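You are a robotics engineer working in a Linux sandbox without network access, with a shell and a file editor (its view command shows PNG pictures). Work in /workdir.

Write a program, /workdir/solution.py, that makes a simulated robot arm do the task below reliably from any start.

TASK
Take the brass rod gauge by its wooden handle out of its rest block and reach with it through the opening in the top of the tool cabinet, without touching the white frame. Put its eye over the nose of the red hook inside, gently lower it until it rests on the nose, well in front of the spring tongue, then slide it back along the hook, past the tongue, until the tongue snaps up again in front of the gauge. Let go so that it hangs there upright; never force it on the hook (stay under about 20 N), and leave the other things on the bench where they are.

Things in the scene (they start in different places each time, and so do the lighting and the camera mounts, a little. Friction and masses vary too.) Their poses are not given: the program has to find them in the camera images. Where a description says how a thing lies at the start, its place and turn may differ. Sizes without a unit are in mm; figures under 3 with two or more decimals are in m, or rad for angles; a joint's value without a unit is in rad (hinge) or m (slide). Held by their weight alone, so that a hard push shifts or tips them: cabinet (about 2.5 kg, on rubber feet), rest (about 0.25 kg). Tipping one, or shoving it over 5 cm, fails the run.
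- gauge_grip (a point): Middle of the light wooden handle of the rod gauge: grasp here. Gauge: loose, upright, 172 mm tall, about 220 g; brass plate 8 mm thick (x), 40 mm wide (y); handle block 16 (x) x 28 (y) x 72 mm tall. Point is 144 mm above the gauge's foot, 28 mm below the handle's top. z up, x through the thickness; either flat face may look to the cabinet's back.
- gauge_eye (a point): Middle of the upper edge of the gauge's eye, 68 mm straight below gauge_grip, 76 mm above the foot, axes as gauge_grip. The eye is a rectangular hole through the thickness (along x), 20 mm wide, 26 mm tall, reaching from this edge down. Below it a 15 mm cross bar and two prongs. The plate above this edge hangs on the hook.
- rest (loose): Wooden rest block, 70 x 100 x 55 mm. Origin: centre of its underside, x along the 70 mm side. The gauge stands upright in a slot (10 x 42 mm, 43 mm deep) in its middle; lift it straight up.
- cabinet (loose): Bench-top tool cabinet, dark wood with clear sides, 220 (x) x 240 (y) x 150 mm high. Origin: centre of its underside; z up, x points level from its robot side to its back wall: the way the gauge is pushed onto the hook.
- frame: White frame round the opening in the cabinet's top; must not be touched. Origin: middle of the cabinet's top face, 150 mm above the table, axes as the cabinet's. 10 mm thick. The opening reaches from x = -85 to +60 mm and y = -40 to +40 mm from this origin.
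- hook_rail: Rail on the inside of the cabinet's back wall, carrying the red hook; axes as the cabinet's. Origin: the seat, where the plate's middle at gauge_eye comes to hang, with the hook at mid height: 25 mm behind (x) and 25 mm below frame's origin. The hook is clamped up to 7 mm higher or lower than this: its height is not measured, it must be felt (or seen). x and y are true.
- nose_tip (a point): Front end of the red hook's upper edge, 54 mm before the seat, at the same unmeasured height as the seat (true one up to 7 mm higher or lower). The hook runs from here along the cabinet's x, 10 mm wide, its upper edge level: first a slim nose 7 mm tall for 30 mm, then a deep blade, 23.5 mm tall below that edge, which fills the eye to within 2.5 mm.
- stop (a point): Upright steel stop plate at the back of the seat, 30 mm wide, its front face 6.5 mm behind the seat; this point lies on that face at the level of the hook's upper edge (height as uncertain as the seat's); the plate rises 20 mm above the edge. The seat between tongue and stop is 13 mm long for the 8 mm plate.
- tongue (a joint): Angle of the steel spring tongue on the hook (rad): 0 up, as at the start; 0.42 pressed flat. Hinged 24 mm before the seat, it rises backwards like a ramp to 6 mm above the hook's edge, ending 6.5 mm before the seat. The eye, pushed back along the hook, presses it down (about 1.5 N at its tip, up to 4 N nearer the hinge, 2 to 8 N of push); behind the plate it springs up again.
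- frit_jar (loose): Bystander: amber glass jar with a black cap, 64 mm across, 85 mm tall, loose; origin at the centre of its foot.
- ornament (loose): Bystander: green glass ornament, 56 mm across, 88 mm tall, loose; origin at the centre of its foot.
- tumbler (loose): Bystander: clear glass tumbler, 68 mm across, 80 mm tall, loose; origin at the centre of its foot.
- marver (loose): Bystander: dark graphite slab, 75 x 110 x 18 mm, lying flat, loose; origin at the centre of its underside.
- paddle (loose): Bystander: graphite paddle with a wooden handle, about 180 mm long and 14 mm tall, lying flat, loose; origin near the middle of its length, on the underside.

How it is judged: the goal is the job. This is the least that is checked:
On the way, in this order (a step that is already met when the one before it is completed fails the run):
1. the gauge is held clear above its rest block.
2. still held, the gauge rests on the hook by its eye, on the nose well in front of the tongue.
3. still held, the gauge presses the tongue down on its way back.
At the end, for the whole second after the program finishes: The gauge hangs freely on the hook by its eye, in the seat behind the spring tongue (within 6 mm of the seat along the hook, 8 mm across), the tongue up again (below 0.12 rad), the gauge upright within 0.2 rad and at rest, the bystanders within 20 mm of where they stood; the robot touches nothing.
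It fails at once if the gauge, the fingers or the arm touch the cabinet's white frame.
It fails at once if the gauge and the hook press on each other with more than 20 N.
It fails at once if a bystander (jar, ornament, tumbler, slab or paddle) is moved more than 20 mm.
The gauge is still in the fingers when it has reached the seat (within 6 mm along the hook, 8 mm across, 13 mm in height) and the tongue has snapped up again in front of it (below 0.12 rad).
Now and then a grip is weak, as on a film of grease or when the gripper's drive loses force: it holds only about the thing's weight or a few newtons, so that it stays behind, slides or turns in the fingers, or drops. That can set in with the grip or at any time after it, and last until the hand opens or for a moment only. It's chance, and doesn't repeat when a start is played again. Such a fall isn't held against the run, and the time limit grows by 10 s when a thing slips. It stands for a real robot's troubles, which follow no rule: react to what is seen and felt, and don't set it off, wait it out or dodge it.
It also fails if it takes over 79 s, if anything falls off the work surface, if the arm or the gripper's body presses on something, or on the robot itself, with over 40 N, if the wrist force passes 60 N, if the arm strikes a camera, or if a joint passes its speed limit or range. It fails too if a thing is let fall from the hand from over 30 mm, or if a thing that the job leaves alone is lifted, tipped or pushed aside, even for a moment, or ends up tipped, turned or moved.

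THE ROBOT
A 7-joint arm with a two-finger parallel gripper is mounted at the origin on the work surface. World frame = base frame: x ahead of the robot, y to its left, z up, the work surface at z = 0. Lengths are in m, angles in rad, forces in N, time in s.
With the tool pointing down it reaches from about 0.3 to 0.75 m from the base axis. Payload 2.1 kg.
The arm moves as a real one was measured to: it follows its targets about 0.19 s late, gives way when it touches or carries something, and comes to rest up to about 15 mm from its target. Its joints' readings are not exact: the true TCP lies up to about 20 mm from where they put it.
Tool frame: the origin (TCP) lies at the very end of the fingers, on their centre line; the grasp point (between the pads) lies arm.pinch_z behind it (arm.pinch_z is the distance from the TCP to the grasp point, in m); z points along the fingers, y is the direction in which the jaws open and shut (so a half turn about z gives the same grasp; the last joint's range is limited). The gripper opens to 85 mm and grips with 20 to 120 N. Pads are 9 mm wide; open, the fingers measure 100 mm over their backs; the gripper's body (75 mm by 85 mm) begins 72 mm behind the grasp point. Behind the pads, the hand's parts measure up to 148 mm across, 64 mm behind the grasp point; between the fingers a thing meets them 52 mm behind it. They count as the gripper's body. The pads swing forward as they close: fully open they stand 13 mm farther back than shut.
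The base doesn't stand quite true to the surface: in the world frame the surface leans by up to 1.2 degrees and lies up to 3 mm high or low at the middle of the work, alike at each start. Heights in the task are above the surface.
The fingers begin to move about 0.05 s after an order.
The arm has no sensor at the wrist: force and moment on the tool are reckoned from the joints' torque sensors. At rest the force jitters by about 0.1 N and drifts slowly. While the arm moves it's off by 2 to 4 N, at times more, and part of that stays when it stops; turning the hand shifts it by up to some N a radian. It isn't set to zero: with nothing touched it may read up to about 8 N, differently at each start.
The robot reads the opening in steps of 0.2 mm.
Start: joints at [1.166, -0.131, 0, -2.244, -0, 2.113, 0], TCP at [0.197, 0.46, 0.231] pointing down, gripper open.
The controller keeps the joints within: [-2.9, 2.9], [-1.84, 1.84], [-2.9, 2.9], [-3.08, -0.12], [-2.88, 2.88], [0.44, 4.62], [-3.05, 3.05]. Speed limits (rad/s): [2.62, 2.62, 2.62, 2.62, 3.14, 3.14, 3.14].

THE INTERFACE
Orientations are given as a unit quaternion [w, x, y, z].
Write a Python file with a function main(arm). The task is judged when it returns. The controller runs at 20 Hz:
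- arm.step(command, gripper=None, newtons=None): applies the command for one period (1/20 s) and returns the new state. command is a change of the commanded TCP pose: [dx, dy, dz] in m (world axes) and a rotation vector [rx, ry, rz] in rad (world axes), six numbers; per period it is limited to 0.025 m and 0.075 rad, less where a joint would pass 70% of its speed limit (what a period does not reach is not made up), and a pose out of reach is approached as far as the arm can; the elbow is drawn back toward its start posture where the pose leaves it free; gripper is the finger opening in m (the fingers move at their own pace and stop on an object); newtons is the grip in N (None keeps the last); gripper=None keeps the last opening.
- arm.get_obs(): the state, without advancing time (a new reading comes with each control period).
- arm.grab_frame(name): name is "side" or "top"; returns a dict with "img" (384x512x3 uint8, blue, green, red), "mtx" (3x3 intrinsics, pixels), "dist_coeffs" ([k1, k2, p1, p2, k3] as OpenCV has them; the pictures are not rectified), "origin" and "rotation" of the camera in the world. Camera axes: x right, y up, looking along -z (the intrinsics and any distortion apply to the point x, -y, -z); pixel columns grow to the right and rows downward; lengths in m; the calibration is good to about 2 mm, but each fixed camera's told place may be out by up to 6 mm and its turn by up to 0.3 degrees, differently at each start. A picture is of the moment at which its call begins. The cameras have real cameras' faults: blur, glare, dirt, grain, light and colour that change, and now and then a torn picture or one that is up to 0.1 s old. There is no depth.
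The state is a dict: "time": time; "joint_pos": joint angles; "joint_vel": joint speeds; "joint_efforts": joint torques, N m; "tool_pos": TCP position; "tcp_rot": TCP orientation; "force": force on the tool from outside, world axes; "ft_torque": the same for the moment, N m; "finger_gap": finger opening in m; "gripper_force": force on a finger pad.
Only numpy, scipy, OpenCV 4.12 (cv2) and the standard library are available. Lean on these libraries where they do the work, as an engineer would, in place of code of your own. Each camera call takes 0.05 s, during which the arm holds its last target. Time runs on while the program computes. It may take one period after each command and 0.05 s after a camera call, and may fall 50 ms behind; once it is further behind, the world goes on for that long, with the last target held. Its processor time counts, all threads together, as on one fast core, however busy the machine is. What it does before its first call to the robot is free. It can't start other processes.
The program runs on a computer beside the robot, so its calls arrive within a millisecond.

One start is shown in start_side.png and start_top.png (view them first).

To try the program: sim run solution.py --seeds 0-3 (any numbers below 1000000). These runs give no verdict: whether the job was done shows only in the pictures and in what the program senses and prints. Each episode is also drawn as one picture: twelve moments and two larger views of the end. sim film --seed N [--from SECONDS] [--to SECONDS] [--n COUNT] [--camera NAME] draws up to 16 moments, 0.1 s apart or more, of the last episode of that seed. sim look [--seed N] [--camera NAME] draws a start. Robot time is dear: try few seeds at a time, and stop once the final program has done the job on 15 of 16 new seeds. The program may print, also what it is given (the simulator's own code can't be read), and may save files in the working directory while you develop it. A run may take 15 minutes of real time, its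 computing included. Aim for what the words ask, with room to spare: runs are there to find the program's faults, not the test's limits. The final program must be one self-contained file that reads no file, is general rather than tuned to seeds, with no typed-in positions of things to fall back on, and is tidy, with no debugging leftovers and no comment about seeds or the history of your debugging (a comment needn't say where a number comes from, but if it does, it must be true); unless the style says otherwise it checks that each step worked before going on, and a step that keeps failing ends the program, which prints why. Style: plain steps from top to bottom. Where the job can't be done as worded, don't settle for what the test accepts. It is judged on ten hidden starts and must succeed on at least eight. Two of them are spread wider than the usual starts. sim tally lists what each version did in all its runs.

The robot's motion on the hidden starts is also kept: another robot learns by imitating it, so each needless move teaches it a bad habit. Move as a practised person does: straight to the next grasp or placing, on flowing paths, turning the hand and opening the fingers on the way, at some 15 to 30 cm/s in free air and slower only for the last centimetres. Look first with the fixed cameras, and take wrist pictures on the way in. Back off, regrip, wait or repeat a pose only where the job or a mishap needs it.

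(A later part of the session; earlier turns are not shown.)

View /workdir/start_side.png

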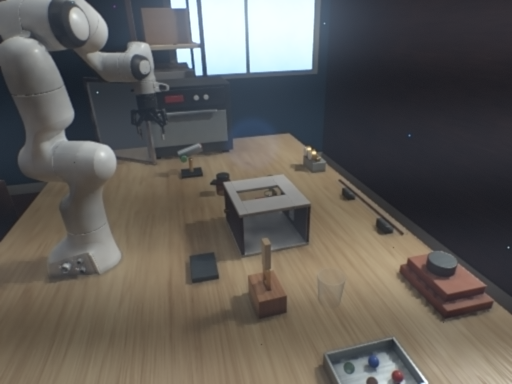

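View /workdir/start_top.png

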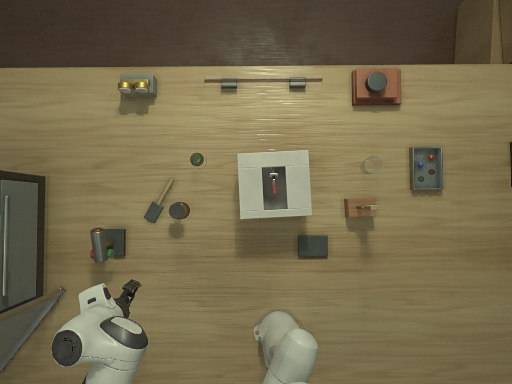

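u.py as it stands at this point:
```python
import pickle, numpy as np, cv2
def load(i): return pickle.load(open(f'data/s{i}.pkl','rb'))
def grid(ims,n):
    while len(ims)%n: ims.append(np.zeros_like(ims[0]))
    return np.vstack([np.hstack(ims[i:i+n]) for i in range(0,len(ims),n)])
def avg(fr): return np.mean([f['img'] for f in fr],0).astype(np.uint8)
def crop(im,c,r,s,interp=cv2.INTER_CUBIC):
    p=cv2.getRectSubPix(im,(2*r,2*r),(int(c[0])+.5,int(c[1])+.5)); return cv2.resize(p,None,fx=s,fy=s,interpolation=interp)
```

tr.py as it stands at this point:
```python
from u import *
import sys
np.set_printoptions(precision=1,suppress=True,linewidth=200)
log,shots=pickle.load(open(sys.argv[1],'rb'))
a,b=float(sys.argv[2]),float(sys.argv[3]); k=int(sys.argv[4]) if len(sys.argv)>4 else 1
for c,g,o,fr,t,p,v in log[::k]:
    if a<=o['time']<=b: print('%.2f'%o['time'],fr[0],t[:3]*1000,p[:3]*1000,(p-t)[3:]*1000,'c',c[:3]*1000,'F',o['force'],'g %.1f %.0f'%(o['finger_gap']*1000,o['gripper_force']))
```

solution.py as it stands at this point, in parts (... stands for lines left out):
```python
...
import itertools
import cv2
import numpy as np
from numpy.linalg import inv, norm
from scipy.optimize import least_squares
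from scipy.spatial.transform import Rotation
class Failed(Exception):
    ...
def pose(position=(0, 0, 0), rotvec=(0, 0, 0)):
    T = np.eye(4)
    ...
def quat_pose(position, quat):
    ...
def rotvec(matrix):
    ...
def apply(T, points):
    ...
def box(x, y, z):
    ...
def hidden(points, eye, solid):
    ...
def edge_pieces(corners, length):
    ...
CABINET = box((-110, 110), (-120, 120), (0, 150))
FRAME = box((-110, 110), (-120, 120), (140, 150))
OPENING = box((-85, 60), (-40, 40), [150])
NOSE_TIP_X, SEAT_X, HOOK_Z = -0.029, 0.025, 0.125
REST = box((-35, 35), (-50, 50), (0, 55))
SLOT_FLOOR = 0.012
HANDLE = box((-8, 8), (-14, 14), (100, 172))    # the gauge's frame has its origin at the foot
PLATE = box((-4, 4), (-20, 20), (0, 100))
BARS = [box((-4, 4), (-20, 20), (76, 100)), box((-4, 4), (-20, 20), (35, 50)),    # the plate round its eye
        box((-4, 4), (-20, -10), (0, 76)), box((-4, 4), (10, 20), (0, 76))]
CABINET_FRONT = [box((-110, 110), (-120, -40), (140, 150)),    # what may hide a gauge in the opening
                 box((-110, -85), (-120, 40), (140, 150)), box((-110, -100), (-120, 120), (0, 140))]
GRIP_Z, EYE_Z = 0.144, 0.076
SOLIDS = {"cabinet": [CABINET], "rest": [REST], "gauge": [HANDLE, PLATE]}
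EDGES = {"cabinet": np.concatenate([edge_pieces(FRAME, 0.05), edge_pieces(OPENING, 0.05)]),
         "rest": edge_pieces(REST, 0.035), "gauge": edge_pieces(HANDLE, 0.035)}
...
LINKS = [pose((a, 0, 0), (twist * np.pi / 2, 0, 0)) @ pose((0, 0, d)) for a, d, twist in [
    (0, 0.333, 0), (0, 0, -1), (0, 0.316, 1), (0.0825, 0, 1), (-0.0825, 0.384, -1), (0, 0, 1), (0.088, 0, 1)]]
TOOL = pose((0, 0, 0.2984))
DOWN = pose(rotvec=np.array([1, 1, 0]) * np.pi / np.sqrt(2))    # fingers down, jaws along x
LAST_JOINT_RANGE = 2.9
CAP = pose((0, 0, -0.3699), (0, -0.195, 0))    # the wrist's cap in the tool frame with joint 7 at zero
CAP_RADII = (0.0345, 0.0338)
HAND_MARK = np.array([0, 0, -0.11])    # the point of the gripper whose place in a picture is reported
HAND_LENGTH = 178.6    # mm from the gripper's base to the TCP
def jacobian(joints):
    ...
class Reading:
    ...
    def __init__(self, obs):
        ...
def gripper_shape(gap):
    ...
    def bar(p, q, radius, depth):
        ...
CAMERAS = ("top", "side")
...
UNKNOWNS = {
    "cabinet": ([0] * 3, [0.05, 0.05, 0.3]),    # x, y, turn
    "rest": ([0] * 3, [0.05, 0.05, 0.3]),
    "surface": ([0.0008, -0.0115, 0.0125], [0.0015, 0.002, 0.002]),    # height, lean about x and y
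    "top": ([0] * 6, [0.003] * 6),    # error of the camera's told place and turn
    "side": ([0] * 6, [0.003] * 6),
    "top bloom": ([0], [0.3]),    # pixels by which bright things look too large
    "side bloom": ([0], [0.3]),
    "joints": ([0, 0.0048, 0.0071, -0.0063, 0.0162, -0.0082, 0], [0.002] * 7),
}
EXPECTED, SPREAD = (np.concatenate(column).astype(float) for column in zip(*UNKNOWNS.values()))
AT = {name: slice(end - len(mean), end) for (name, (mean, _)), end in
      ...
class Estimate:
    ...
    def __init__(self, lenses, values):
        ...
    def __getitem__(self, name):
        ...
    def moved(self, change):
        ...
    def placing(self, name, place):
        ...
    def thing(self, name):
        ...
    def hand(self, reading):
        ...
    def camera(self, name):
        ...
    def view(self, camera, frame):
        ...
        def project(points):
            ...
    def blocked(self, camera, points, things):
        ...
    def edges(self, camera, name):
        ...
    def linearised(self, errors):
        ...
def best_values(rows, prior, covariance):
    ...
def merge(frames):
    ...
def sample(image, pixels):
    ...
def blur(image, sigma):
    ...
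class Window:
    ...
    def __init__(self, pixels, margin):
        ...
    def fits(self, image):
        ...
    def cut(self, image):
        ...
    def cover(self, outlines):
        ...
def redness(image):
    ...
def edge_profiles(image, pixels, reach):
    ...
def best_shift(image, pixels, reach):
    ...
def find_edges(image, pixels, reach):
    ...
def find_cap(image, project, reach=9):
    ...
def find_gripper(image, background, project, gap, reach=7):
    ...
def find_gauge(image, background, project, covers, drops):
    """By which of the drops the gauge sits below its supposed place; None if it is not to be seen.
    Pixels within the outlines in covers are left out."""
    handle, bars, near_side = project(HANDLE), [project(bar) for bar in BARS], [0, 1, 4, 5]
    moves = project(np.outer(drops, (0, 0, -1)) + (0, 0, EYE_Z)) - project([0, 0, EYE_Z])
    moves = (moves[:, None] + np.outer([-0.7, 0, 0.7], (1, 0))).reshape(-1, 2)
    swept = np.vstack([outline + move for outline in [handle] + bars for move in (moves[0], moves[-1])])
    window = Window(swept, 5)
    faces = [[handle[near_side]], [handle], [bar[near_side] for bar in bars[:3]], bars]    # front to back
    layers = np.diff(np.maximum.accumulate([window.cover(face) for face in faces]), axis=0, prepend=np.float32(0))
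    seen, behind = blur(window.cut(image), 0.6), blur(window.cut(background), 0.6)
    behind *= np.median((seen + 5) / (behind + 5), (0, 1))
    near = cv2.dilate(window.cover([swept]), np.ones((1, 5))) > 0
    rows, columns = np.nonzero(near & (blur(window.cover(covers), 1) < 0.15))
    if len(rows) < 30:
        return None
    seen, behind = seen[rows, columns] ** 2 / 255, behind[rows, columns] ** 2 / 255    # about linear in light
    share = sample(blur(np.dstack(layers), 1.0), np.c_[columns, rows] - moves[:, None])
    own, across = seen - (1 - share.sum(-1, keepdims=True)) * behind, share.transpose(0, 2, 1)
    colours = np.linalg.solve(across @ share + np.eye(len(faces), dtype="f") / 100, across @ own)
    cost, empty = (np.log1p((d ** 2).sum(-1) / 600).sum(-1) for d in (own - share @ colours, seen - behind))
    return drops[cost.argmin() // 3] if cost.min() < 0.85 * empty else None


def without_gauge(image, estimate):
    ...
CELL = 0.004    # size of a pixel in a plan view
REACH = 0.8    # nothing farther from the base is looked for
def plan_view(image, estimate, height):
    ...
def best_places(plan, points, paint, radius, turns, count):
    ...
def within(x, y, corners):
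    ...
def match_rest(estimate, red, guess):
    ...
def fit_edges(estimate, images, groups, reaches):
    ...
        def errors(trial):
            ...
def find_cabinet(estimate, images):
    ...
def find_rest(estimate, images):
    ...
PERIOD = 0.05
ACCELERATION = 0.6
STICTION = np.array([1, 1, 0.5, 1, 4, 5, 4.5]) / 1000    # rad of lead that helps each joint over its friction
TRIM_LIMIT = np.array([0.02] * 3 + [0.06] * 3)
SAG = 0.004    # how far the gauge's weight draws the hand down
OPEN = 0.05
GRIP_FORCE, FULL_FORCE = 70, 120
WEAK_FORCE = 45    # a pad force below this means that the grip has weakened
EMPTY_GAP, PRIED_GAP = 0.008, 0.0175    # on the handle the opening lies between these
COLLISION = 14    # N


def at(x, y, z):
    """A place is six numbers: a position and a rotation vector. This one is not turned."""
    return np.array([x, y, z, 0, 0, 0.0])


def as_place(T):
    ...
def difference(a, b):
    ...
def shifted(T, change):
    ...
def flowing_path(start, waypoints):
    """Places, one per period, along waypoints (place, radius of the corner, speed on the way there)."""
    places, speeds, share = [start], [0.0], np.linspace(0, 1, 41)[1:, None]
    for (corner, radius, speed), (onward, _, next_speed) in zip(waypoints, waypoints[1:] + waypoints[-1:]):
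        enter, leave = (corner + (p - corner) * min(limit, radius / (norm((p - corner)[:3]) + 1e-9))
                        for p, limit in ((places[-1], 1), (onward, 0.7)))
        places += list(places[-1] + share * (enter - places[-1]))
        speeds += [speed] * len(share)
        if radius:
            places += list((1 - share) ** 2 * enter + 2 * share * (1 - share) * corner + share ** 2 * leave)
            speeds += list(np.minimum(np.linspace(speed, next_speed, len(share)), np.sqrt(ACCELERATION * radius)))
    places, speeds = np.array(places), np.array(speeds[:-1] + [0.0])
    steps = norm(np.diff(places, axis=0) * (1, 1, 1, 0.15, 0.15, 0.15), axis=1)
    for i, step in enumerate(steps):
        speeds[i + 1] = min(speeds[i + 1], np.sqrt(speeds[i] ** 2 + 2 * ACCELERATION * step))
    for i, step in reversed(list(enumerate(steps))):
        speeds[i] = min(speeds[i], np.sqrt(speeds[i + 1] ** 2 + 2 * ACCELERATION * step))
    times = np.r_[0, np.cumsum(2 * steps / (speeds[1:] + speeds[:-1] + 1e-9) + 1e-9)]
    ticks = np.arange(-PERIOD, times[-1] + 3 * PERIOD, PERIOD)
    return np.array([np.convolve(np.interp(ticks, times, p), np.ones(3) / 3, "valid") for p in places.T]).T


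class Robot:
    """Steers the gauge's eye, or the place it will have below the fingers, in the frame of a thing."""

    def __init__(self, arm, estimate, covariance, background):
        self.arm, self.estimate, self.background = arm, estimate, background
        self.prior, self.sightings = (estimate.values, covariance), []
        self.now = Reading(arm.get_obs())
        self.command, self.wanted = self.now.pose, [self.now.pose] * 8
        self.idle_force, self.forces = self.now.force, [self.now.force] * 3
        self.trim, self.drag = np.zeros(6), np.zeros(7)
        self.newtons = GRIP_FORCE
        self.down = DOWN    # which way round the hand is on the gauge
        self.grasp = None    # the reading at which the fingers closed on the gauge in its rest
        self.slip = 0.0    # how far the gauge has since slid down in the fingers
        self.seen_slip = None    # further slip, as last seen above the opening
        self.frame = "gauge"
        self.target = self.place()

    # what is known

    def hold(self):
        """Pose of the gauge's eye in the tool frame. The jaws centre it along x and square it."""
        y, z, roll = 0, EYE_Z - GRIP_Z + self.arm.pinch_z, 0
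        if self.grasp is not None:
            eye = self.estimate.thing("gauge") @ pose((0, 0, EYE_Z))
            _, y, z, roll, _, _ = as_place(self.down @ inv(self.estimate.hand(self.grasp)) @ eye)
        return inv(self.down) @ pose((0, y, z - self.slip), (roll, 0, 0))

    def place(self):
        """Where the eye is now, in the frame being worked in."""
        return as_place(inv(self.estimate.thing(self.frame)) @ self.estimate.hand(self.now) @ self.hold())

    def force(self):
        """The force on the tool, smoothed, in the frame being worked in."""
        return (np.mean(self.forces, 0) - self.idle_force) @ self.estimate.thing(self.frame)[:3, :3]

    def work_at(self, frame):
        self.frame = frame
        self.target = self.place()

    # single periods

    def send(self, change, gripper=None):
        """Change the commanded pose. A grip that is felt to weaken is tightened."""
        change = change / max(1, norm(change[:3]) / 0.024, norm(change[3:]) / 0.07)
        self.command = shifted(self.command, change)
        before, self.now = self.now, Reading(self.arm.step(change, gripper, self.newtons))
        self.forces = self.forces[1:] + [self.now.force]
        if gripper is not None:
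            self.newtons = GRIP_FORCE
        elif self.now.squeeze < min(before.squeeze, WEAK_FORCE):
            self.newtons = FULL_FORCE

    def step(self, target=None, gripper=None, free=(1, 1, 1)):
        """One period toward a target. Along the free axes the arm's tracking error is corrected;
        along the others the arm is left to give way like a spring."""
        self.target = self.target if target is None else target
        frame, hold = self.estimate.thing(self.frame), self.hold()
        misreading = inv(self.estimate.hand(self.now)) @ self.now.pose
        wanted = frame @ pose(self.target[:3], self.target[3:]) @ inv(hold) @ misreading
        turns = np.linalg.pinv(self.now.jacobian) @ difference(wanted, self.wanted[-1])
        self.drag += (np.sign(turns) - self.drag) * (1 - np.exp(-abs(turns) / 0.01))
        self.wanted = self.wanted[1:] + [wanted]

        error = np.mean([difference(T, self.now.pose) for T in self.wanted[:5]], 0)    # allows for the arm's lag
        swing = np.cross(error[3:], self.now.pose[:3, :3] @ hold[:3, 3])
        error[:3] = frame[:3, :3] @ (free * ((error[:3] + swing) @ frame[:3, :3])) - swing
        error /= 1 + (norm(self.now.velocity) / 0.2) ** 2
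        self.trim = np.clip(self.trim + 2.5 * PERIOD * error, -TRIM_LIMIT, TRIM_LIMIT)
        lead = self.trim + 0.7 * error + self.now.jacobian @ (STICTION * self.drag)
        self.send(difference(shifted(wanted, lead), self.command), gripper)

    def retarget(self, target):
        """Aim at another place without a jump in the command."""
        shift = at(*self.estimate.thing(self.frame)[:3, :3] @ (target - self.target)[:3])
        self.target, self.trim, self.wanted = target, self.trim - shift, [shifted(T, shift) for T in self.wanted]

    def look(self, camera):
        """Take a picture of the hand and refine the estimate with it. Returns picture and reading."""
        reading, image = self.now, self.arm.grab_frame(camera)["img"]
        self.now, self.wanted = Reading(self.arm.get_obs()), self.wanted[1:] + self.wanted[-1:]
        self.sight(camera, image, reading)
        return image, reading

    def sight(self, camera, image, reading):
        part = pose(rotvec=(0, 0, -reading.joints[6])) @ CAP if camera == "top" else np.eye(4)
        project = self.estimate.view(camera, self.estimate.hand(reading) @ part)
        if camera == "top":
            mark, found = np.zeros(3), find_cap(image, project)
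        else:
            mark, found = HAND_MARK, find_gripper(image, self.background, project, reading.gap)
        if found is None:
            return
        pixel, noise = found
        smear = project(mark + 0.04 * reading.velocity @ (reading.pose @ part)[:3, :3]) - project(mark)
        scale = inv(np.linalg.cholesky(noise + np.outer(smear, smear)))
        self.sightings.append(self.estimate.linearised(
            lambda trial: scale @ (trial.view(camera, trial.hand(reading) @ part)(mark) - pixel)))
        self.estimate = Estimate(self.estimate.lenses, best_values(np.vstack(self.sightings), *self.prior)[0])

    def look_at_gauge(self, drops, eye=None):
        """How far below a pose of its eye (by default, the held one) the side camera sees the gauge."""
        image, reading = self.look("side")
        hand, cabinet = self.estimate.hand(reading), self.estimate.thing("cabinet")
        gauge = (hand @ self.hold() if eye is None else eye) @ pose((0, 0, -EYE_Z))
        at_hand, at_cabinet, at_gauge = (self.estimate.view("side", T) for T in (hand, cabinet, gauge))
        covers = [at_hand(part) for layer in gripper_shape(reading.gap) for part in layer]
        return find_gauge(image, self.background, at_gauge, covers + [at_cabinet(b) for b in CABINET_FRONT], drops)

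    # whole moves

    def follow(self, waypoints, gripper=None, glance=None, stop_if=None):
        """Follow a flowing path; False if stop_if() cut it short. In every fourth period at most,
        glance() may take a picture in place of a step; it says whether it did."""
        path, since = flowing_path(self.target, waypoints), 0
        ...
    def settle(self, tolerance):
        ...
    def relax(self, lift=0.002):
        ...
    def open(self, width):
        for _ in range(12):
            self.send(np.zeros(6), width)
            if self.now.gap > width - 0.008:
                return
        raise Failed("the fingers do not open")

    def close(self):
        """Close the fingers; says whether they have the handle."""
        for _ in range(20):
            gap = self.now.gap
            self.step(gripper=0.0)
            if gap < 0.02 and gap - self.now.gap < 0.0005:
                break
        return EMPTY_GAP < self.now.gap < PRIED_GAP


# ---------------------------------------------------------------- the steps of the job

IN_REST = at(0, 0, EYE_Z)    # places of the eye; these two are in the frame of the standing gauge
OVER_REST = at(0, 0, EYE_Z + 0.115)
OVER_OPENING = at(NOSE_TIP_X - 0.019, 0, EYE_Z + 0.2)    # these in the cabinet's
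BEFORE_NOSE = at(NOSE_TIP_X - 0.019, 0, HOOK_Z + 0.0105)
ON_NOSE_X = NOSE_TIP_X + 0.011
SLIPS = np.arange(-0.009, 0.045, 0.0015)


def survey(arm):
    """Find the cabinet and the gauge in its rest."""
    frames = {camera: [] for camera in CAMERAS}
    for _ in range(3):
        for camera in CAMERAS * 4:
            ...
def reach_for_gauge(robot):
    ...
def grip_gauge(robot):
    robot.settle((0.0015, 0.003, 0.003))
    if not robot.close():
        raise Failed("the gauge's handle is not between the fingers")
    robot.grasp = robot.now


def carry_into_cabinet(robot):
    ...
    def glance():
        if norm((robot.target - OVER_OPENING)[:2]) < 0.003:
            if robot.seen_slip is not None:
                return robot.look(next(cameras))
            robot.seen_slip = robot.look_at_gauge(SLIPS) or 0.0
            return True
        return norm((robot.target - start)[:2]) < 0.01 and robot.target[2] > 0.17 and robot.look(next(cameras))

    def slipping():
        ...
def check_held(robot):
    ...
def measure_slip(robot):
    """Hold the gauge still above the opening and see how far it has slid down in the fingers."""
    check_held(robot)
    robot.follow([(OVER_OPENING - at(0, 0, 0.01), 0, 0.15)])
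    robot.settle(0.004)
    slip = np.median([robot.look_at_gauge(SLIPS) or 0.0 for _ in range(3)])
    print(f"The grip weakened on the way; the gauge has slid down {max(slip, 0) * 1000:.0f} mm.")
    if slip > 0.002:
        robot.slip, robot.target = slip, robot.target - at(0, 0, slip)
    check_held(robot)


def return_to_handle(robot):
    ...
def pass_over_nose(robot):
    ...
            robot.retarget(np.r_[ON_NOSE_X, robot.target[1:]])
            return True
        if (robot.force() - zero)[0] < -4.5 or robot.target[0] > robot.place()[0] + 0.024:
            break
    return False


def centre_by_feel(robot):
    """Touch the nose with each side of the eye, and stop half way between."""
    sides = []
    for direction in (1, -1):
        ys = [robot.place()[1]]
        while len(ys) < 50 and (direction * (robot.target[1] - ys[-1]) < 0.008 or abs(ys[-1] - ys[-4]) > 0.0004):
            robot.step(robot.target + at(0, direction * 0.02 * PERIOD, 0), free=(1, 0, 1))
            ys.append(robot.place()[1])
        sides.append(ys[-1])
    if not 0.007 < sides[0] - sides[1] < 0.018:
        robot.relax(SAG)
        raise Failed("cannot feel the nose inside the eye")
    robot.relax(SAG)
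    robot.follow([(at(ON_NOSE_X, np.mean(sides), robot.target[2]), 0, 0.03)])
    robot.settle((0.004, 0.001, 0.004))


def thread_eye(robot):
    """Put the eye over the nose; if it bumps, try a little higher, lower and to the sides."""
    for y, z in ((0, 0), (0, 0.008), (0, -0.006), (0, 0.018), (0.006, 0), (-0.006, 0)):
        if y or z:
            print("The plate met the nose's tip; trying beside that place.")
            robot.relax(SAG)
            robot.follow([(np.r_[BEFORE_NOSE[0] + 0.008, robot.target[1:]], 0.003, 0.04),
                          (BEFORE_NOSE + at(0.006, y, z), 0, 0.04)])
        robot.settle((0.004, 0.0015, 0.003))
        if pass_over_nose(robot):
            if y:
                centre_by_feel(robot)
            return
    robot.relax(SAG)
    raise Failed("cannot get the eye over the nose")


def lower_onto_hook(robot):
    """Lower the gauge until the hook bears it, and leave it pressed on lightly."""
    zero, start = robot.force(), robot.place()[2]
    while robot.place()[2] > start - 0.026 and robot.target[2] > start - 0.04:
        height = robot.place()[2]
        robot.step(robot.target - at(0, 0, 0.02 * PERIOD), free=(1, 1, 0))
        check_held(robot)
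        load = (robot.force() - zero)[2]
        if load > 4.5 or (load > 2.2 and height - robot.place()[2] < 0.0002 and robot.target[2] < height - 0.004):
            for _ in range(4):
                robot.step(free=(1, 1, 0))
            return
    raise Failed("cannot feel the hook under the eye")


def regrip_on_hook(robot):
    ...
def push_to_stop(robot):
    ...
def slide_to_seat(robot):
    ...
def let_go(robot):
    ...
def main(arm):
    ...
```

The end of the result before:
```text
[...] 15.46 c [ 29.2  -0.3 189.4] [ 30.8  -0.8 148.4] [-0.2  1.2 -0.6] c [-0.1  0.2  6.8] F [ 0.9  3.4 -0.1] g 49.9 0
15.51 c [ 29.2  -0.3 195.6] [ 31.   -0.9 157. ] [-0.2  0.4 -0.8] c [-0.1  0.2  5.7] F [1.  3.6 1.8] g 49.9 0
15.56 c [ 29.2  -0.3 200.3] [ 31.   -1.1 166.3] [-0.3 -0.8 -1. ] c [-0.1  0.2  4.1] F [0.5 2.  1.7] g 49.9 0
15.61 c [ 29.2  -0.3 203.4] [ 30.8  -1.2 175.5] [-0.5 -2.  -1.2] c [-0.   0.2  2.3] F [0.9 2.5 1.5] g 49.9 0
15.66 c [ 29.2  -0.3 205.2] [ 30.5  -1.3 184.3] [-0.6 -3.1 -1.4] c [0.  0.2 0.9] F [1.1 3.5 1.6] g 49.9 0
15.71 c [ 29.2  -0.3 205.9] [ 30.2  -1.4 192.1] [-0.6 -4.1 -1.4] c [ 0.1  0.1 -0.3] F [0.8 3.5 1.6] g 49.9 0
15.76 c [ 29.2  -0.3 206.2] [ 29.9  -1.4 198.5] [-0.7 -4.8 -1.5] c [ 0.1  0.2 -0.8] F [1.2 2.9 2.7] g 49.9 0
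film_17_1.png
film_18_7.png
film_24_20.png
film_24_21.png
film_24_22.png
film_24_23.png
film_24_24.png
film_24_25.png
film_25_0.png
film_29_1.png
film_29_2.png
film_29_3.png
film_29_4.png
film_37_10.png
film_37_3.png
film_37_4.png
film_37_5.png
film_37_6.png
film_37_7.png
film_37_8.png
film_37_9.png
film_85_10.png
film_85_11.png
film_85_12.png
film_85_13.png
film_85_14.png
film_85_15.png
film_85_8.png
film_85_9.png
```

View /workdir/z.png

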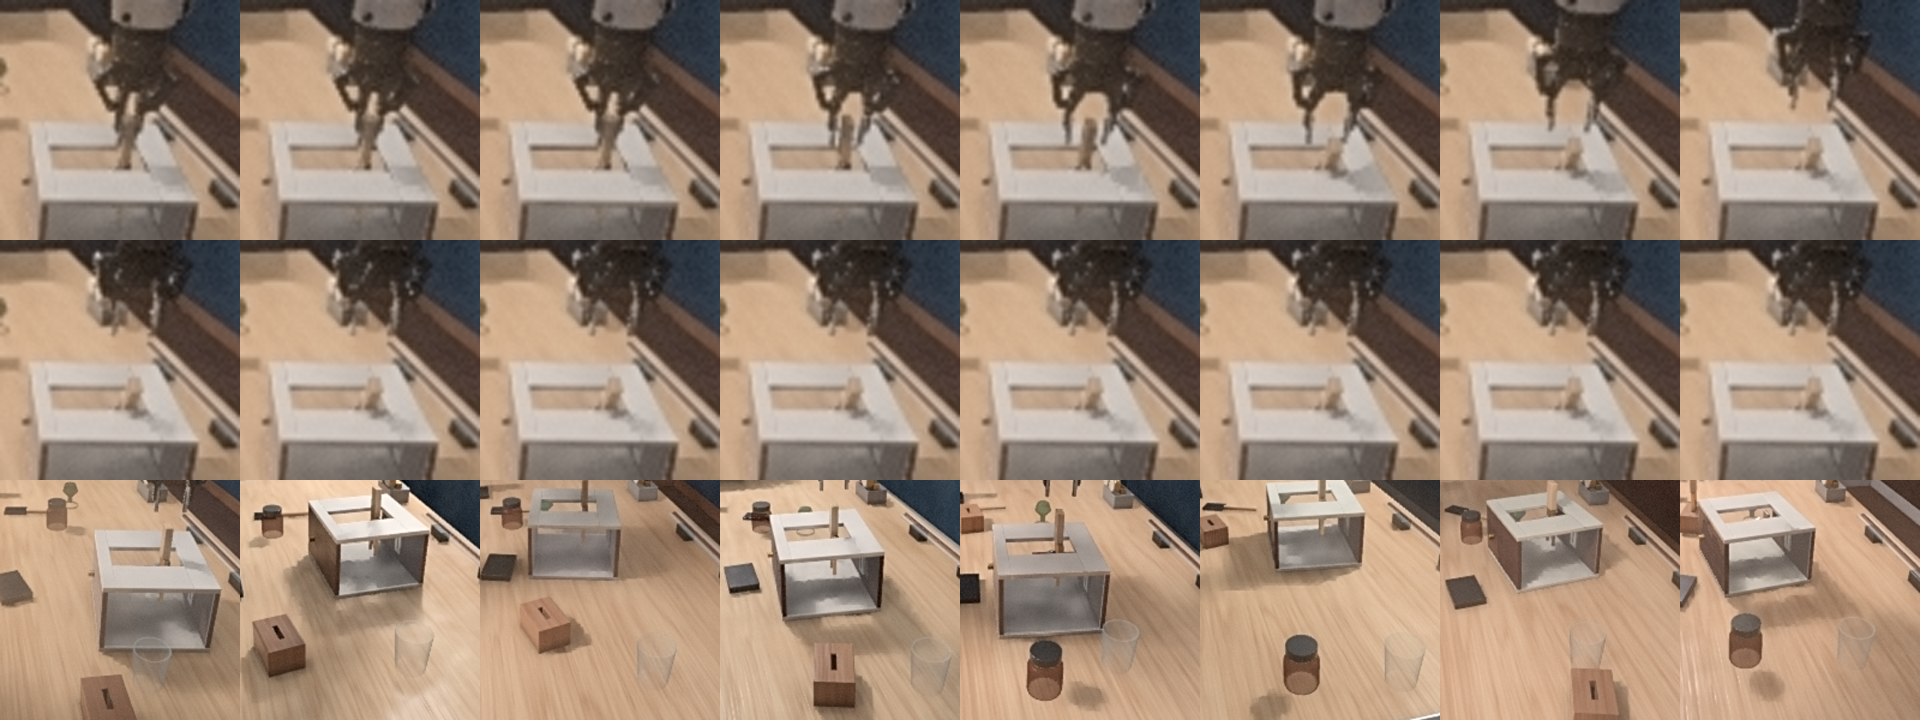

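```bash
cd /workdir; cat > t16.py <<'E'
from u import *
from solution import *
np.set_printoptions(precision=1,suppress=True,linewidth=200)
ref=None
for fn in ('data/r_22684033609.pkl','data/q_23135085383.pkl'):
    log,shots=pickle.load(open(fn,'rb'))
    if ref is None: ref=Estimate(None,log[-1][-1])
    g=[i for i,l in enumerate(log) if l[2]['gripper_force']>60]
    print(fn,(log[g[0]][-1]*1000),'\n',log[-1][-1]*1000)
    for i in (g[0]-3,g[0]-1,g[0],g[0]+1,g[0]+2,g[0]+3): print('  grasp',as_place(inv(ref.thing('gauge'))@ref.hand(Reading(log[i][2]))@inv(DOWN))*1000,log[i][2]['force'],log[i][3])
    print('  seat',as_place(inv(ref.thing('cabinet'))@ref.hand(Reading(log[g[-1]][2]))@inv(DOWN))*1000, log[g[-1]][5]*1000)
E
python3 t16.py; python3 tr.py data/q_23135085383.pkl 6 14 4 | cut -c1-150
```

```text
data/r_22684033609.pkl [ 662.1 -148.6 -177.2  500.5 -416.6  -54.1    0.9  -10.9   12.1   -0.6    0.3   -0.9    0.4    0.1   -2.4   -0.1    1.9   -2.3   -4.4    2.1   -0.3   -5.2   72.6    0.3    6.3    7.7   -6.3   16.
   -8.2   -0. ] 
 [ 661.7 -148.8 -176.9  500.3 -417.   -53.4    0.8  -11.1   12.    -2.3    0.6   -0.4    0.4    1.7   -2.4   -0.1    2.    -2.6   -4.4    1.7   -0.8   -5.4   73.7   -0.2    6.8    7.5   -6.2   15.5
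   -8.    -0. ]
  grasp [  1.   -0.9 122.3   3.2   1.9   6.1] [0.6 4.  2.8] gauge
  grasp [  1.3  -0.8 121.8   2.2   2.5   4.2] [0.5 3.6 8. ] gauge
  grasp [  1.7  -0.8 122.3   1.5   1.7   3.7] [0.5 3.6 1.1] gauge
  grasp [  1.7  -0.6 122.3   1.7   2.1   3.4] [0.4 3.6 0.9] cabinet
  grasp [  1.6  -0.4 122.    2.1   2.6   3.5] [0.3 3.7 1.4] cabinet
  grasp [  1.7  -0.4 122.1   2.3   2.6   4.6] [0.  3.8 0.6] cabinet
  seat [ 30.2  -1.1 172.    0.9  15.9   0.3] [ 29.5  -0.3 125.7  -0.6  15.8   0.3]
data/q_23135085383.pkl [ 662.  -148.6 -177.3  500.5 -416.6  -54.1    0.9  -10.9   12.1   -0.7    0.5   -0.9    0.7    0.1   -2.3   -0.     1.7   -2.3   -4.4    2.1   -0.1   -5.8   71.8    0.3    6.4    7.7   -6.3   15.8
   -8.4   -0. ] 
 [ 662.  -148.5 -177.3  500.5 -416.5  -54.4    1.2  -10.9   12.2   -1.6    0.6   -0.7    0.7    0.9   -2.3    0.     1.5   -2.5   -4.3    2.     0.2   -7.3   73.     0.1    6.8    7.7   -6.1   16.1
   -8.4   -0. ]
  grasp [  1.9   1.1 124.8   7.6  -1.4   4.1] [-0.   3.6  2.8] gauge
  grasp [  1.6  -0.  124.1   5.   -0.3   8.5] [-1.1  4.8 11.2] gauge
  grasp [  1.5  -0.5 124.3   3.9  -0.3   9. ] [-0.3  3.6  3.8] gauge
  grasp [  1.6  -0.7 124.3   3.5  -0.4   8.4] [0.1 3.8 3. ] cabinet
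  grasp [  1.6  -0.6 124.3   3.7  -0.3   7.9] [0.  3.6 2.9] cabinet
  grasp [  1.7  -0.4 124.3   4.1  -0.4   9.7] [-0.1  3.6  2.1] cabinet
  seat [ 30.3  -1.  174.4   3.6  16.6  -0.2] [ 29.2  -0.3 126.2  -0.4  16.6   0.5]
6.06 g [ 0.  0. 76.] [ 1.9  1.  75.1] [ 6.7 -1.1  7.8] c [-0.1  0.3  0.4] F [-1.1  4.8 11.2] g 14.7 58
6.26 c [-110.2 -292.1   91.5] [-110.1 -292.2   88. ] [-0.2 -0.1 -1.1] c [-0.6  0.2  2.5] F [-0.1  3.6  2.1] g 14.4 68
6.46 c [-110.2 -292.1  109.7] [-110.2 -292.    88.4] [-0.   0.5  2.8] c [ 0.2 -0.   6. ] F [-0.2  4.1 -0.4] g 14.4 68
6.66 c [-110.2 -292.1  130.1] [-108.6 -292.8   98.5] [-4.6 -2.3  3.7] c [-0.2  0.1  6. ] F [ 0.3  2.5 -1. ] g 14.4 68
6.86 c [-110.2 -292.1  164.2] [-108.3 -292.8  124.5] [-2.4 -3.   4.1] c [-0.   0.2  9.9] F [ 0.2  2.9 -1.2] g 14.4 68
7.11 c [-110.1 -291.7  221.8] [-107.4 -292.5  165.8] [-1.6 -7.7  3.4] c [-0.1  0.5  9.6] F [ 0.7  2.  -2.1] g 14.4 68
7.36 c [-106.2 -273.6  263.6] [-107.5 -290.5  220.2] [ 0.3 -7.4 11.9] c [2.5 6.3 7.1] F [-0.7  2.4  1.6] g 14.4 68
7.56 c [ -98.9 -239.4  275.5] [-105.3 -277.9  258.9] [ 1.6 -8.4 19.6] c [3.6 8.6 1.1] F [-1.7  0.9  1. ] g 14.4 68
7.76 c [ -89.6 -195.5  276. ] [ -97.4 -247.8  275.4] [ 3.5 -7.1 24.9] c [ 4.5 11.5 -0.1] F [0.7 1.2 0.8] g 14.4 68
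7.96 c [ -79.2 -146.7  276. ] [ -84.6 -206.5  276.3] [ 1.  -1.1 28.2] c [ 4.5 11.4 -0. ] F [-0.1  2.3  0.6] g 14.4 68
8.16 c [-68.8 -98.  276. ] [ -76.5 -155.4  275.1] [ 3.   8.4 30.1] c [ 4.7 11.2 -0.2] F [0.7 4.2 1.1] g 14.4 68
8.36 c [-59.  -51.5 276. ] [ -70.3 -105.6  276.9] [ 3.1 11.4 29.1] c [ 4.4  9.8 -0.4] F [0.8 2.7 1.7] g 14.4 68
8.56 c [-52.2 -19.6 272. ] [-63.9 -59.4 277.5] [ 1.9 12.4 22.5] c [ 3.2  6.4 -2.8] F [-0.1  3.6  0.8] g 14.4 68
8.76 c [-48.4  -1.7 249.3] [-60.1 -24.7 275.5] [ 0.1 12.4 13.9] c [ 1.9  2.  -7.6] F [-0.7  3.6  2.3] g 14.4 68
9.06 c [-48.    0.  209.3] [-53.4  -4.2 245.9] [-1.3  5.4 -0.9] c [ -0.4   0.8 -12.7] F [1.9 1.9 0.9] g 14.4 68
9.31 c [-48.    0.  176.8] [-51.2  -3.6 207.8] [-1.   9.  -3.7] c [ 0.2  0.2 -6. ] F [ 0.5  2.2 -1.7] g 14.4 68
9.56 c [-48.   0. 153.] [-51.3  -3.  178.9] [-0.8  5.4 -3.5] c [ 0.6  0.2 -2.7] F [ 0.4  3.2 -1.1] g 14.4 68
9.86 c [-48.    0.  138.1] [-51.5  -2.1 151.3] [-0.4  4.9 -2.5] c [ 0.3  0.1 -4.9] F [-0.7  3.7  0.7] g 14.4 68
10.06 c [-48.    0.  135.5] [-50.1  -1.4 142. ] [-0.4  2.3 -1.3] c [ 0.1  0.  -0.4] F [-1.   3.9  1.4] g 14.4 68
10.26 c [-45.4   0.  135.5] [-49.8  -0.9 137.2] [-0.4  2.  -0.5] c [ 1.5 -0.2  0.1] F [-0.6  3.6  0.7] g 14.4 68
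10.46 c [-38.4   0.  135.5] [-49.6  -0.5 136.6] [-0.4  1.9 -0. ] c [ 1.5 -0.2 -0.2] F [-0.7  3.8  0.8] g 14.4 68
10.66 c [-31.4   0.  135.5] [-48.5  -0.2 135.6] [-0.4  2.2  0.6] c [ 1.6 -0.4  0.1] F [-1.1  3.6  0.6] g 14.4 68
10.86 c [-24.4   0.  135.5] [-41.9  -0.1 135.3] [-0.6 -2.8  0.8] c [ 1.8 -0.3  0. ] F [-0.8  3.   1.3] g 14.4 68
11.06 c [-17.4   0.  135.5] [-32.1  -0.2 135. ] [ -0.9 -10.8   0.9] c [ 1.9 -0.3  0.1] F [-1.7  3.3  1. ] g 14.4 68
11.26 c [-18.    0.  134.5] [-22.8  -0.1 134.4] [ -0.9 -11.7   1.2] c [-1.2  0.1 -1.5] F [-1.2  3.6  0.2] g 14.4 68
11.46 c [-18.    0.  130.5] [-15.8  -0.  133.7] [-0.9 -7.9  1. ] c [-0.4  0.1 -1. ] F [-0.2  3.1  0.6] g 14.4 68
11.66 c [-18.    0.  126.5] [-15.7   0.1 129.9] [-0.7 -3.2  0.5] c [-0.1 -0.  -1. ] F [0.3 3.4 1.1] g 14.4 68
11.86 c [-18.    0.  122.5] [-16.5   0.1 127.1] [-0.5  0.9  0.3] c [-0.1 -0.  -1. ] F [0.2 3.1 1.4] g 14.4 68
12.06 c [-18.    0.  120.5] [-16.9   0.2 126. ] [-0.5  2.5  0.1] c [-0.2 -0.   0. ] F [0.3 3.4 4.3] g 14.4 69
12.26 c [-15.2   0.  120.5] [-16.9   0.1 126. ] [-0.4  2.5  0. ] c [ 1.1 -0.2  0. ] F [0.3 3.4 4.1] g 14.4 69
12.46 c [ -9.6   0.  120.5] [-16.8   0.1 126.1] [-0.5  2.5  0.1] c [ 1.2 -0.2 -0.1] F [-0.3  3.4  3.8] g 14.4 69
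12.66 c [ -4.    0.  120.5] [-15.1   0.1 126.1] [-0.5  0.8  0. ] c [ 1.3 -0.2 -0. ] F [-0.7  3.8  3.3] g 14.4 69
12.86 c [  1.6   0.  120.5] [ -8.9  -0.2 126.1] [-0.7 -5.2 -0.1] c [ 1.5 -0.2 -0. ] F [-0.6  3.1  4.4] g 14.4 69
13.06 c [  7.2   0.  120.5] [ -1.4  -0.4 126.1] [-0.9 -8.6 -0.1] c [ 1.4 -0.2 -0. ] F [-0.8  3.5  4.1] g 14.4 69
13.26 c [ 12.8   0.  120.5] [  1.8  -0.3 126.2] [-0.5  2.8  0.2] c [ 1.2 -0.2 -0. ] F [-2.   3.9  5.2] g 14.4 69
13.46 c [ 18.4   0.  120.5] [  7.8  -0.2 126.3] [-0.7 -0.4  0.6] c [ 1.4 -0.3 -0. ] F [-0.6  3.8  3.6] g 14.4 69
13.66 c [ 24.    0.  120.5] [ 15.   -0.2 126.1] [-0.9 -5.3  0.9] c [ 1.4 -0.3 -0. ] F [-0.7  3.8  4.2] g 14.4 69
13.86 c [ 29.6   0.  120.5] [ 20.9  -0.2 126.1] [-0.8 -2.1  0.9] c [ 1.4 -0.2 -0. ] F [-0.3  3.2  4.6] g 14.4 69
```

```bash
cd /workdir; cat > p4.py <<'E'

def _main(arm):
    robot=survey(arm);reach_for_gauge(robot);grip_gauge(robot);carry_into_cabinet(robot);thread_eye(robot);centre_by_feel(robot)
    y0=robot.target[1];print('centre',y0*1000)
    lower_onto_hook(robot);slide_to_seat(robot);P=[]
    for k,dy in enumerate(OFFS):
        if k:
            robot.close();robot.target=robot.place()
            for _ in range(3): robot.step(robot.target-at(0,0,.001),free=(0,0,0))
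        t=robot.target.copy();t[1]=y0+dy/1000
        for _ in range(60):
            robot.step(t,free=(0,1,0))
            if abs(robot.place()[1]-t[1])<.0002 and abs(robot.now.velocity[1])<.002:break
        robot.relax();print(dy,robot.place()*1000-[0,y0*1000,0,0,0,0],robot.force())
        robot.open(OPEN)
        for _ in range(16): robot.send(np.zeros(6))
        c=robot.estimate.view('side',robot.estimate.thing('cabinet'))([.028,0,.16]).astype(int)
        im=merge([arm.grab_frame('side') for _ in range(3)]).clip(0,255).astype(np.uint8)
        im=cv2.resize(im[c[1]-40:c[1]+45,c[0]-20:c[0]+20],None,fx=6,fy=6,interpolation=cv2.INTER_CUBIC);cv2.putText(im,str(dy),(4,22),0,.8,(0,255,255),2);P.append(im)
    cv2.imwrite('data/stab_%d.png'%time.time_ns(),np.hstack(P))
OFFS=[0,-1,-1.5,-2,-2.5,-3,-3.5,-4]
E
cat solution.py p3_dev.py p4.py > stab.py; sim run stab.py --seeds 10 | grep -v drawn; sed -i 's/^OFFS=.*/OFFS=[0,1,1.5,2,2.5,3,3.5,4]/' stab.py;  sim run stab.py --seeds 13 | grep -v drawn; python3 -c "
from u import *
import glob
cv2.imwrite('z.png',np.vstack([cv2.imread(f) for f in sorted(glob.glob('data/stab_*'))]))"
```

View /workdir/z.png

```text
seed 10: ran (52.81 s, 0.31 s of it while the program computed)
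  peaks (forces smoothed over 0.04 s; joint_speed as a share of its limit): {'wrist_N': 8.36, 'joint_speed': 0.28}
  printed:
      grip_gauge          6.11 [ 1.6  0.  76. ] [-2.   0.   3.7] g14.4/69  
      carry_into_cabinet 10.01 [-50.1  -1.4 142. ] [-2.1 -0.6 -1. ] g14.4/68 True -1.734723475976807e-18
      pass_over_nose     11.21 [-22.8  -0.1 134.4] [-2.3 -0.6 -1.2] g14.4/68 True 
      centre_by_feel     14.36 [-17.6   2.3 133.7] [-1.4 -0.1 -1.3] g14.4/68  
    centre 2.500262373741214
      lower_onto_hook    15.51 [-18.6   4.1 126. ] [-2.5  0.9  2.6] g14.4/69  
      push_to_stop       17.66 [ 29.4   2.5 126.1] [-5.8 -1.1  5. ] g14.4/69 seated 
    0 [ 29.203    0.0458 126.1003   1.4116  15.8583   0.4402] [-4.91   -1.2911  3.5886]
    -1 [ 28.9882  -0.8108 125.986    1.3954  16.3012  -0.7927] [-2.862  -0.9073  0.9256]
    -1.5 [ 28.9597  -1.3927 125.9838   1.3815  16.3124  -1.5837] [-2.5945 -0.7668  0.5439]
    -2 [ 28.98    -1.7226 126.0369   1.3781  16.2063  -2.0428] [-2.1415 -0.2015  0.4895]
    -2.5 [ 28.5565  -2.3212 125.6257   1.2125  17.1627  -2.8081] [-1.2578 -1.3865  0.6045]
    -3 [ 28.6367  -2.7926 125.8493   1.2565  16.811   -3.5347] [-2.1236 -0.6146  1.6842]
    -3.5 [ 28.665   -3.3003 125.909    1.2656  16.6894  -4.2149] [-1.3908 -1.0145  1.0307]
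    -4 [ 26.9547  -3.7754 121.5644   1.1914  19.7215  -4.9307] [-0.8936 -0.611  -0.0398]
    saved data/q_23293456070.pkl
1 run
seed 13: ran (55.22 s, 0.37 s of it while the program computed)
  peaks (forces smoothed over 0.04 s; joint_speed as a share of its limit): {'wrist_N': 8.77, 'joint_speed': 0.31}
  printed:
      grip_gauge          5.84 [ 1.8  0.  76. ] [ 0.1 -0.6  4.9] g14.4/68  
      carry_into_cabinet  9.69 [-50.   -1.6 141.7] [ 1.7 -0.6 -1.7] g14.4/68 True -1.734723475976807e-18
      pass_over_nose     10.89 [-22.5   0.4 134.3] [ 1.6  0.2 -2.5] g14.4/68 True 
      centre_by_feel     13.99 [-17.6   1.2 133.4] [ 0.6 -0.5 -0.8] g14.4/68  
    centre 1.7394172556514589
      lower_onto_hook    15.24 [-18.1   2.7 120.2] [0.4 0.1 1.4] g14.4/68  
      push_to_stop       17.39 [ 29.3   2.3 120.3] [-2.   1.3  3.8] g14.4/69 seated 
    0 [ 29.2617   0.2931 120.2522   0.0421   1.3041   0.0339] [-1.6253  1.9917  4.8131]
    1 [ 29.017    0.9182 120.1377   0.0029   1.8966   0.9837] [ 1.1037 -0.1521  2.4448]
    1.5 [ 28.9419   1.0906 120.1114  -0.0586   2.0513   1.3338] [1.0194 0.1263 2.8092]
    2 [ 28.8726   1.9283 120.0969  -0.0353   2.1184   2.5101] [1.0398 0.011  2.9525]
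    2.5 [ 28.8535   2.0817 120.1112  -0.054    2.14     2.7302] [1.5022 0.216  2.356 ]
    3 [ 28.7941   2.8454 120.1144  -0.098    2.2109   3.9459] [2.2463 0.2151 1.3457]
    3.5 [ 26.9549   3.3497 116.17    -0.2252   5.3198   4.7613] [ 3.5687 -1.0002  1.4661]
    4 [ 25.0392   3.7996 112.3077  -0.3759   8.7674   5.5824] [ 2.3122 -0.45    0.847 ]
    saved data/q_23360668288.pkl
1 run
```

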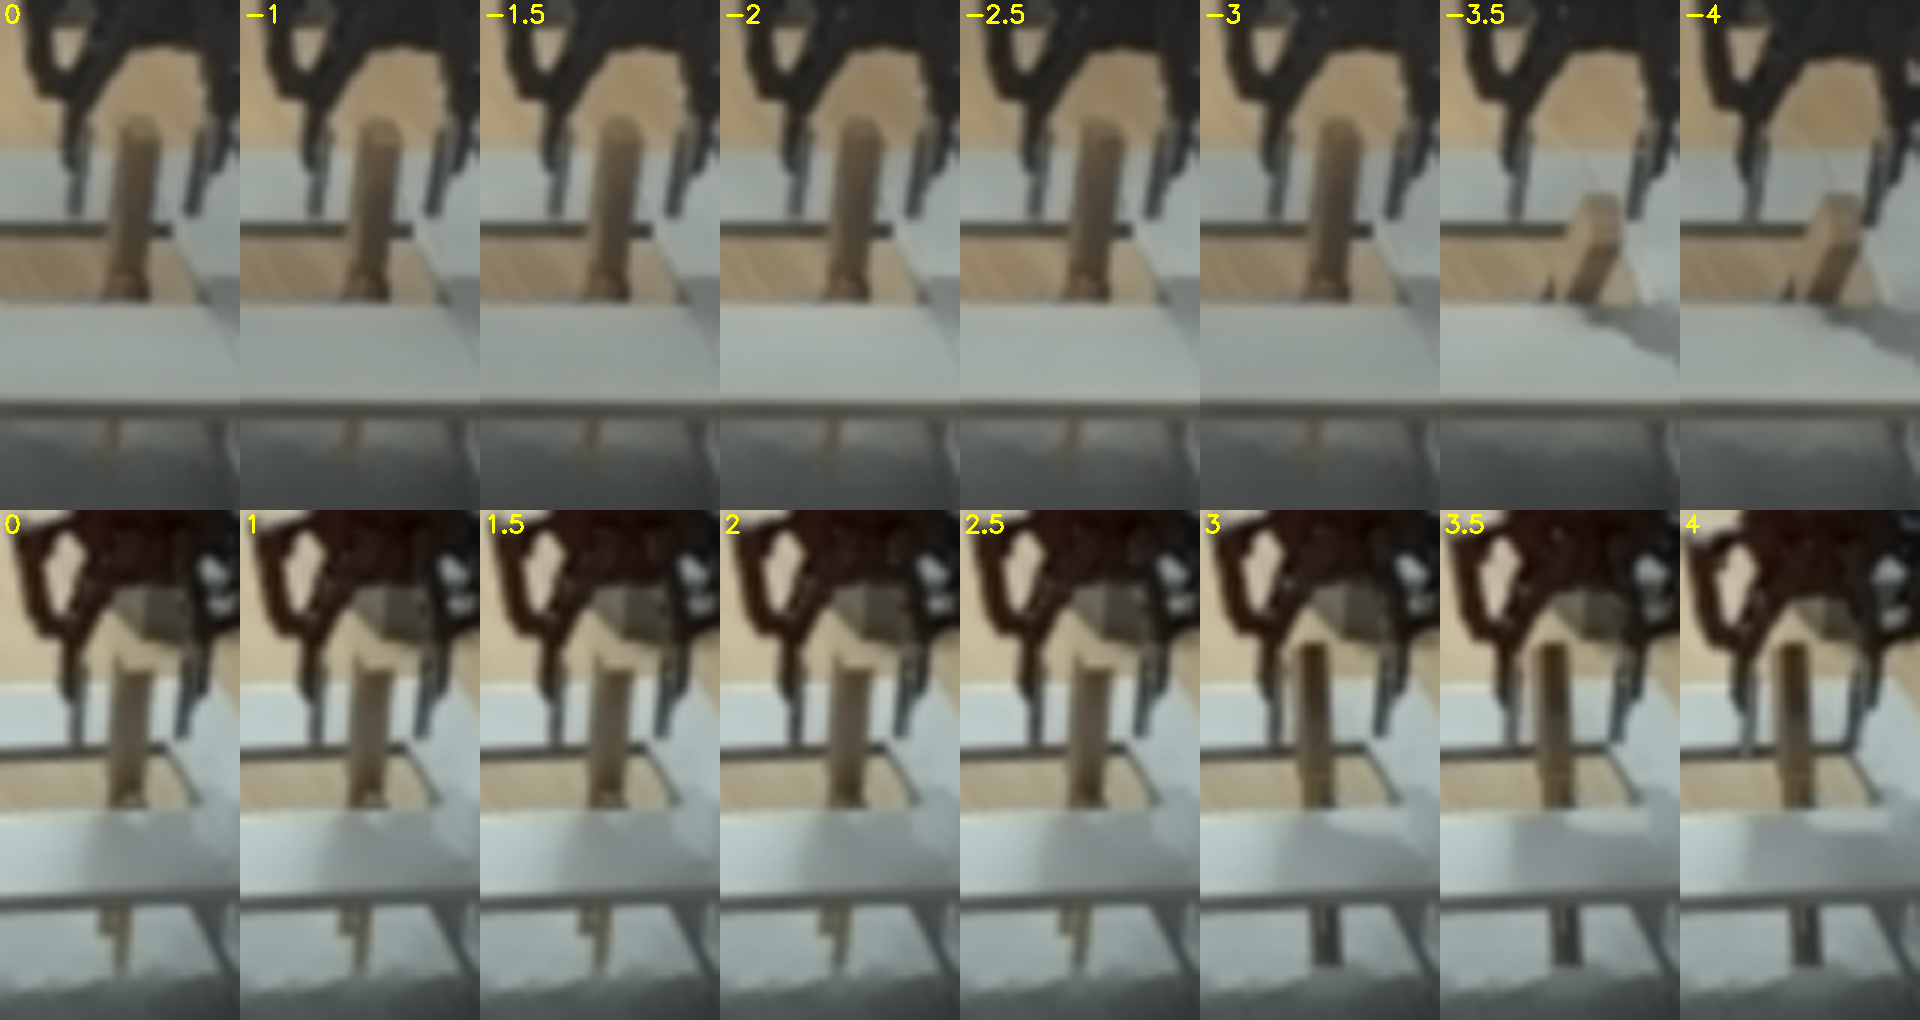

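```bash
cd /workdir; python3 - <<'E'
s=open('solution.py').read()
def rep(a,b):
    global s
    assert s.count(a)==1,(a,s.count(a)); s=s.replace(a,b)
def between(a,b,new):
    global s
    i=s.index(a);j=s.index(b,i) if b else len(s); s=s[:i]+new+s[j:]
rep('''"""By which of the drops the gauge sits below its supposed place; None if it is not to be seen.
    Pixels within the outlines in covers are left out."""''','''"""By which of the drops the gauge sits below its supposed place, and how much better it explains
    the picture there than the bare background does. Pixels within the outlines in covers are left out."""''')
rep("    if len(rows) < 30:\n        return None","    if len(rows) < 30:\n        return 0.0, 0.0")
rep("    return drops[cost.argmin() // 3] if cost.min() < 0.85 * empty else None","    return drops[cost.argmin() // 3], empty - cost.min()")
between("    def look_at_gauge","    # whole moves",'''    def gauge_in(self, image, reading, eye, drops):
        """find_gauge for a side picture and a supposed pose of the eye."""
        frames = (self.estimate.hand(reading), self.estimate.thing("cabinet"), eye @ pose((0, 0, -EYE_Z)))
        at_hand, at_cabinet, at_gauge = (self.estimate.view("side", T) for T in frames)
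        covers = [at_hand(part) for layer in gripper_shape(reading.gap) for part in layer]
        return find_gauge(image, self.background, at_gauge, covers + [at_cabinet(b) for b in CABINET_FRONT], drops)

    def look_for_slip(self):
        """How far below its supposed place in the fingers the side camera sees the gauge."""
        image, reading = self.look("side")
        return self.gauge_in(image, reading, self.estimate.hand(reading) @ self.hold(), SLIPS)[0]

''')
rep("SLIPS = np.arange(-0.009, 0.045, 0.0015)\n","")
rep("COLLISION = 14    # N\n","SLIPS = np.arange(-0.009, 0.045, 0.0015)    # how far the gauge may be seen to have slid in the fingers\nCOLLISION = 14    # N\n")
s=s.replace("robot.look_at_gauge(SLIPS) or 0.0","robot.look_for_slip()")
between("    def close(self)","\n\n# ---------------------------------------------------------------- the steps",'''    def close(self):
        """Close the fingers; returns the reading at which they met the handle, or None."""
        for _ in range(20):
            self.step(gripper=0.0)
            if self.now.gap < PRIED_GAP:
                break
        touch = self.now
        for _ in range(2):
            self.step(gripper=0.0)
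        return touch if EMPTY_GAP < self.now.gap < PRIED_GAP else None
''')
rep('''    robot.settle((0.0015, 0.003, 0.003))
    if not robot.close():
        raise Failed("the gauge's handle is not between the fingers")
    robot.grasp = robot.now
''','''    robot.settle((0.0015, 0.002, 0.003))
    robot.grasp = robot.close()
    if not robot.grasp:
        raise Failed("the gauge's handle is not between the fingers")
''')
between("def centre_by_feel","def thread_eye","")
rep('''            if y:
                centre_by_feel(robot)
''','')
rep("def lower_onto_hook",'''def centre_eye(robot):
    """Touch the nose with one side of the eye and come back to the middle: once let go, the gauge
    rolls over if it hangs more than about 2.5 mm off centre."""
    if robot.now.squeeze < WEAK_FORCE:    # a touch would turn the gauge in the fingers
        return
    start, ys = robot.target[1], [robot.place()[1]] * 3
    for tick in range(1, 30):
        robot.step(np.r_[robot.target[0], start + min(tick * 0.002, 0.015), robot.target[2:]], free=(1, 0, 1))
        ys.append(robot.place()[1])
        if tick > 10 and ys[-1] - ys[-3] < 0.0003:
            break
    if ys[-1] > start + 0.012:
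        print("The gauge turns in the fingers.")
    for y in np.linspace(robot.target[1], ys[-1] - SIDE_PLAY, 7)[1:]:
        robot.step(np.r_[robot.target[0], y, robot.target[2:]], free=(1, 0, 1))


def lower_onto_hook''')
rep("ON_NOSE_X = NOSE_TIP_X + 0.011\n","ON_NOSE_X = NOSE_TIP_X + 0.011\nSIDE_PLAY = 0.0055    # of the eye on the hook to one side, with the give of the grip\n")
rep("        thread_eye(robot)\n        lower","        thread_eye(robot)\n        centre_eye(robot)\n        lower")
between("    for _ in range(3):\n        drop =","\n\ndef main",'''    drops, rolls = np.arange(-0.003, 0.004, 0.003), (0, -0.5, 0.5)
    for _ in range(3):
        image, reading = robot.look("side")
        upright, *rolled = (robot.gauge_in(image, reading, eye @ pose(rotvec=(r, 0, 0)), drops)[1] for r in rolls)
        if upright > max(0, *rolled):
            return
    raise Failed("let go of the gauge in the seat, but cannot see it hanging upright")
''')
open('solution.py','w').write(s)
E
cat > t17.py <<'E'
from u import *
from solution import *
import glob,types
def lens(shots):
    return {n:(quat_pose(f['origin'],f['rotation'])@pose(rotvec=(np.pi,0,0)),f['mtx'],f['dist_coeffs']) for n,o,f,_ in shots[:2]}
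for fn in sorted(glob.glob('data/[rq]_*')):
    log,shots=pickle.load(open(fn,'rb'))
    bg=without_gauge(merge([f for n,o,f,st in shots[:8] if n=='side']),Estimate(lens(shots),log[0][-1]))
    ls=[l for l in log if l[2]['gripper_force']>3]
    S=[x for x in shots if x[0]=='side' and x[3] and x[3][2] and x[1]['finger_gap']>.04]
    for n,o,f,st in (S[::3] if len(S)>5 else S[:1]):
        e=Estimate(lens(shots),st[0]);me=types.SimpleNamespace(estimate=e,background=bg)
        p=[l for l in ls if l[2]['time']<o['time']][-1][5][:3]
        print(fn[-10:-4],np.array([Robot.gauge_in(me,f['img'],Reading(o),e.thing('cabinet')@pose(p,(r,0,0)),np.arange(-.003,.004,.003))[1] for r in (0,-.5,.5)]).round())
E
python3 t17.py | paste - - -
```

```text
490193 [565. 189. -42.]	835506 [254. 110. 100.]	844632 [392. 380. 268.]
085383 [107.  47. 285.]	339542 [395. 331. 129.]	037421 [ 395.  209. -160.]
081645 [576. 327. 141.]	275963 [255. 212. 202.]	456070 [532. 355. 212.]
456070 [468. 291. 186.]	456070 [457. 256. 188.]	456070 [496. 293. 144.]
456070 [640. 437. 252.]	456070 [449. 293. 153.]	456070 [ -0. -57. 210.]
456070 [113.  82. 243.]	668288 [370. 264. 105.]	668288 [366. 271. 100.]
668288 [375. 271. 106.]	668288 [394. 244. 109.]	668288 [379. 247. 101.]
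668288 [231. 547. -73.]	668288 [215. 509. -47.]	668288 [209. 444. -39.]
647072 [679. 381. 209.]	694848 [ 655.  119. -342.]	691930 [444. 643. 177.]
696801 [ 96.  35. 107.]	972170 [ -43. -226.  373.]	265461 [563. 349. -70.]
580645 [209. 187.  46.]	989650 [150. 108. 122.]	059688 [413. 163. 139.]
193463 [381. 239. 122.]	886717 [252. 116.  92.]	033609 [515. 258. 123.]
092360 [-244. -325.    5.]
```

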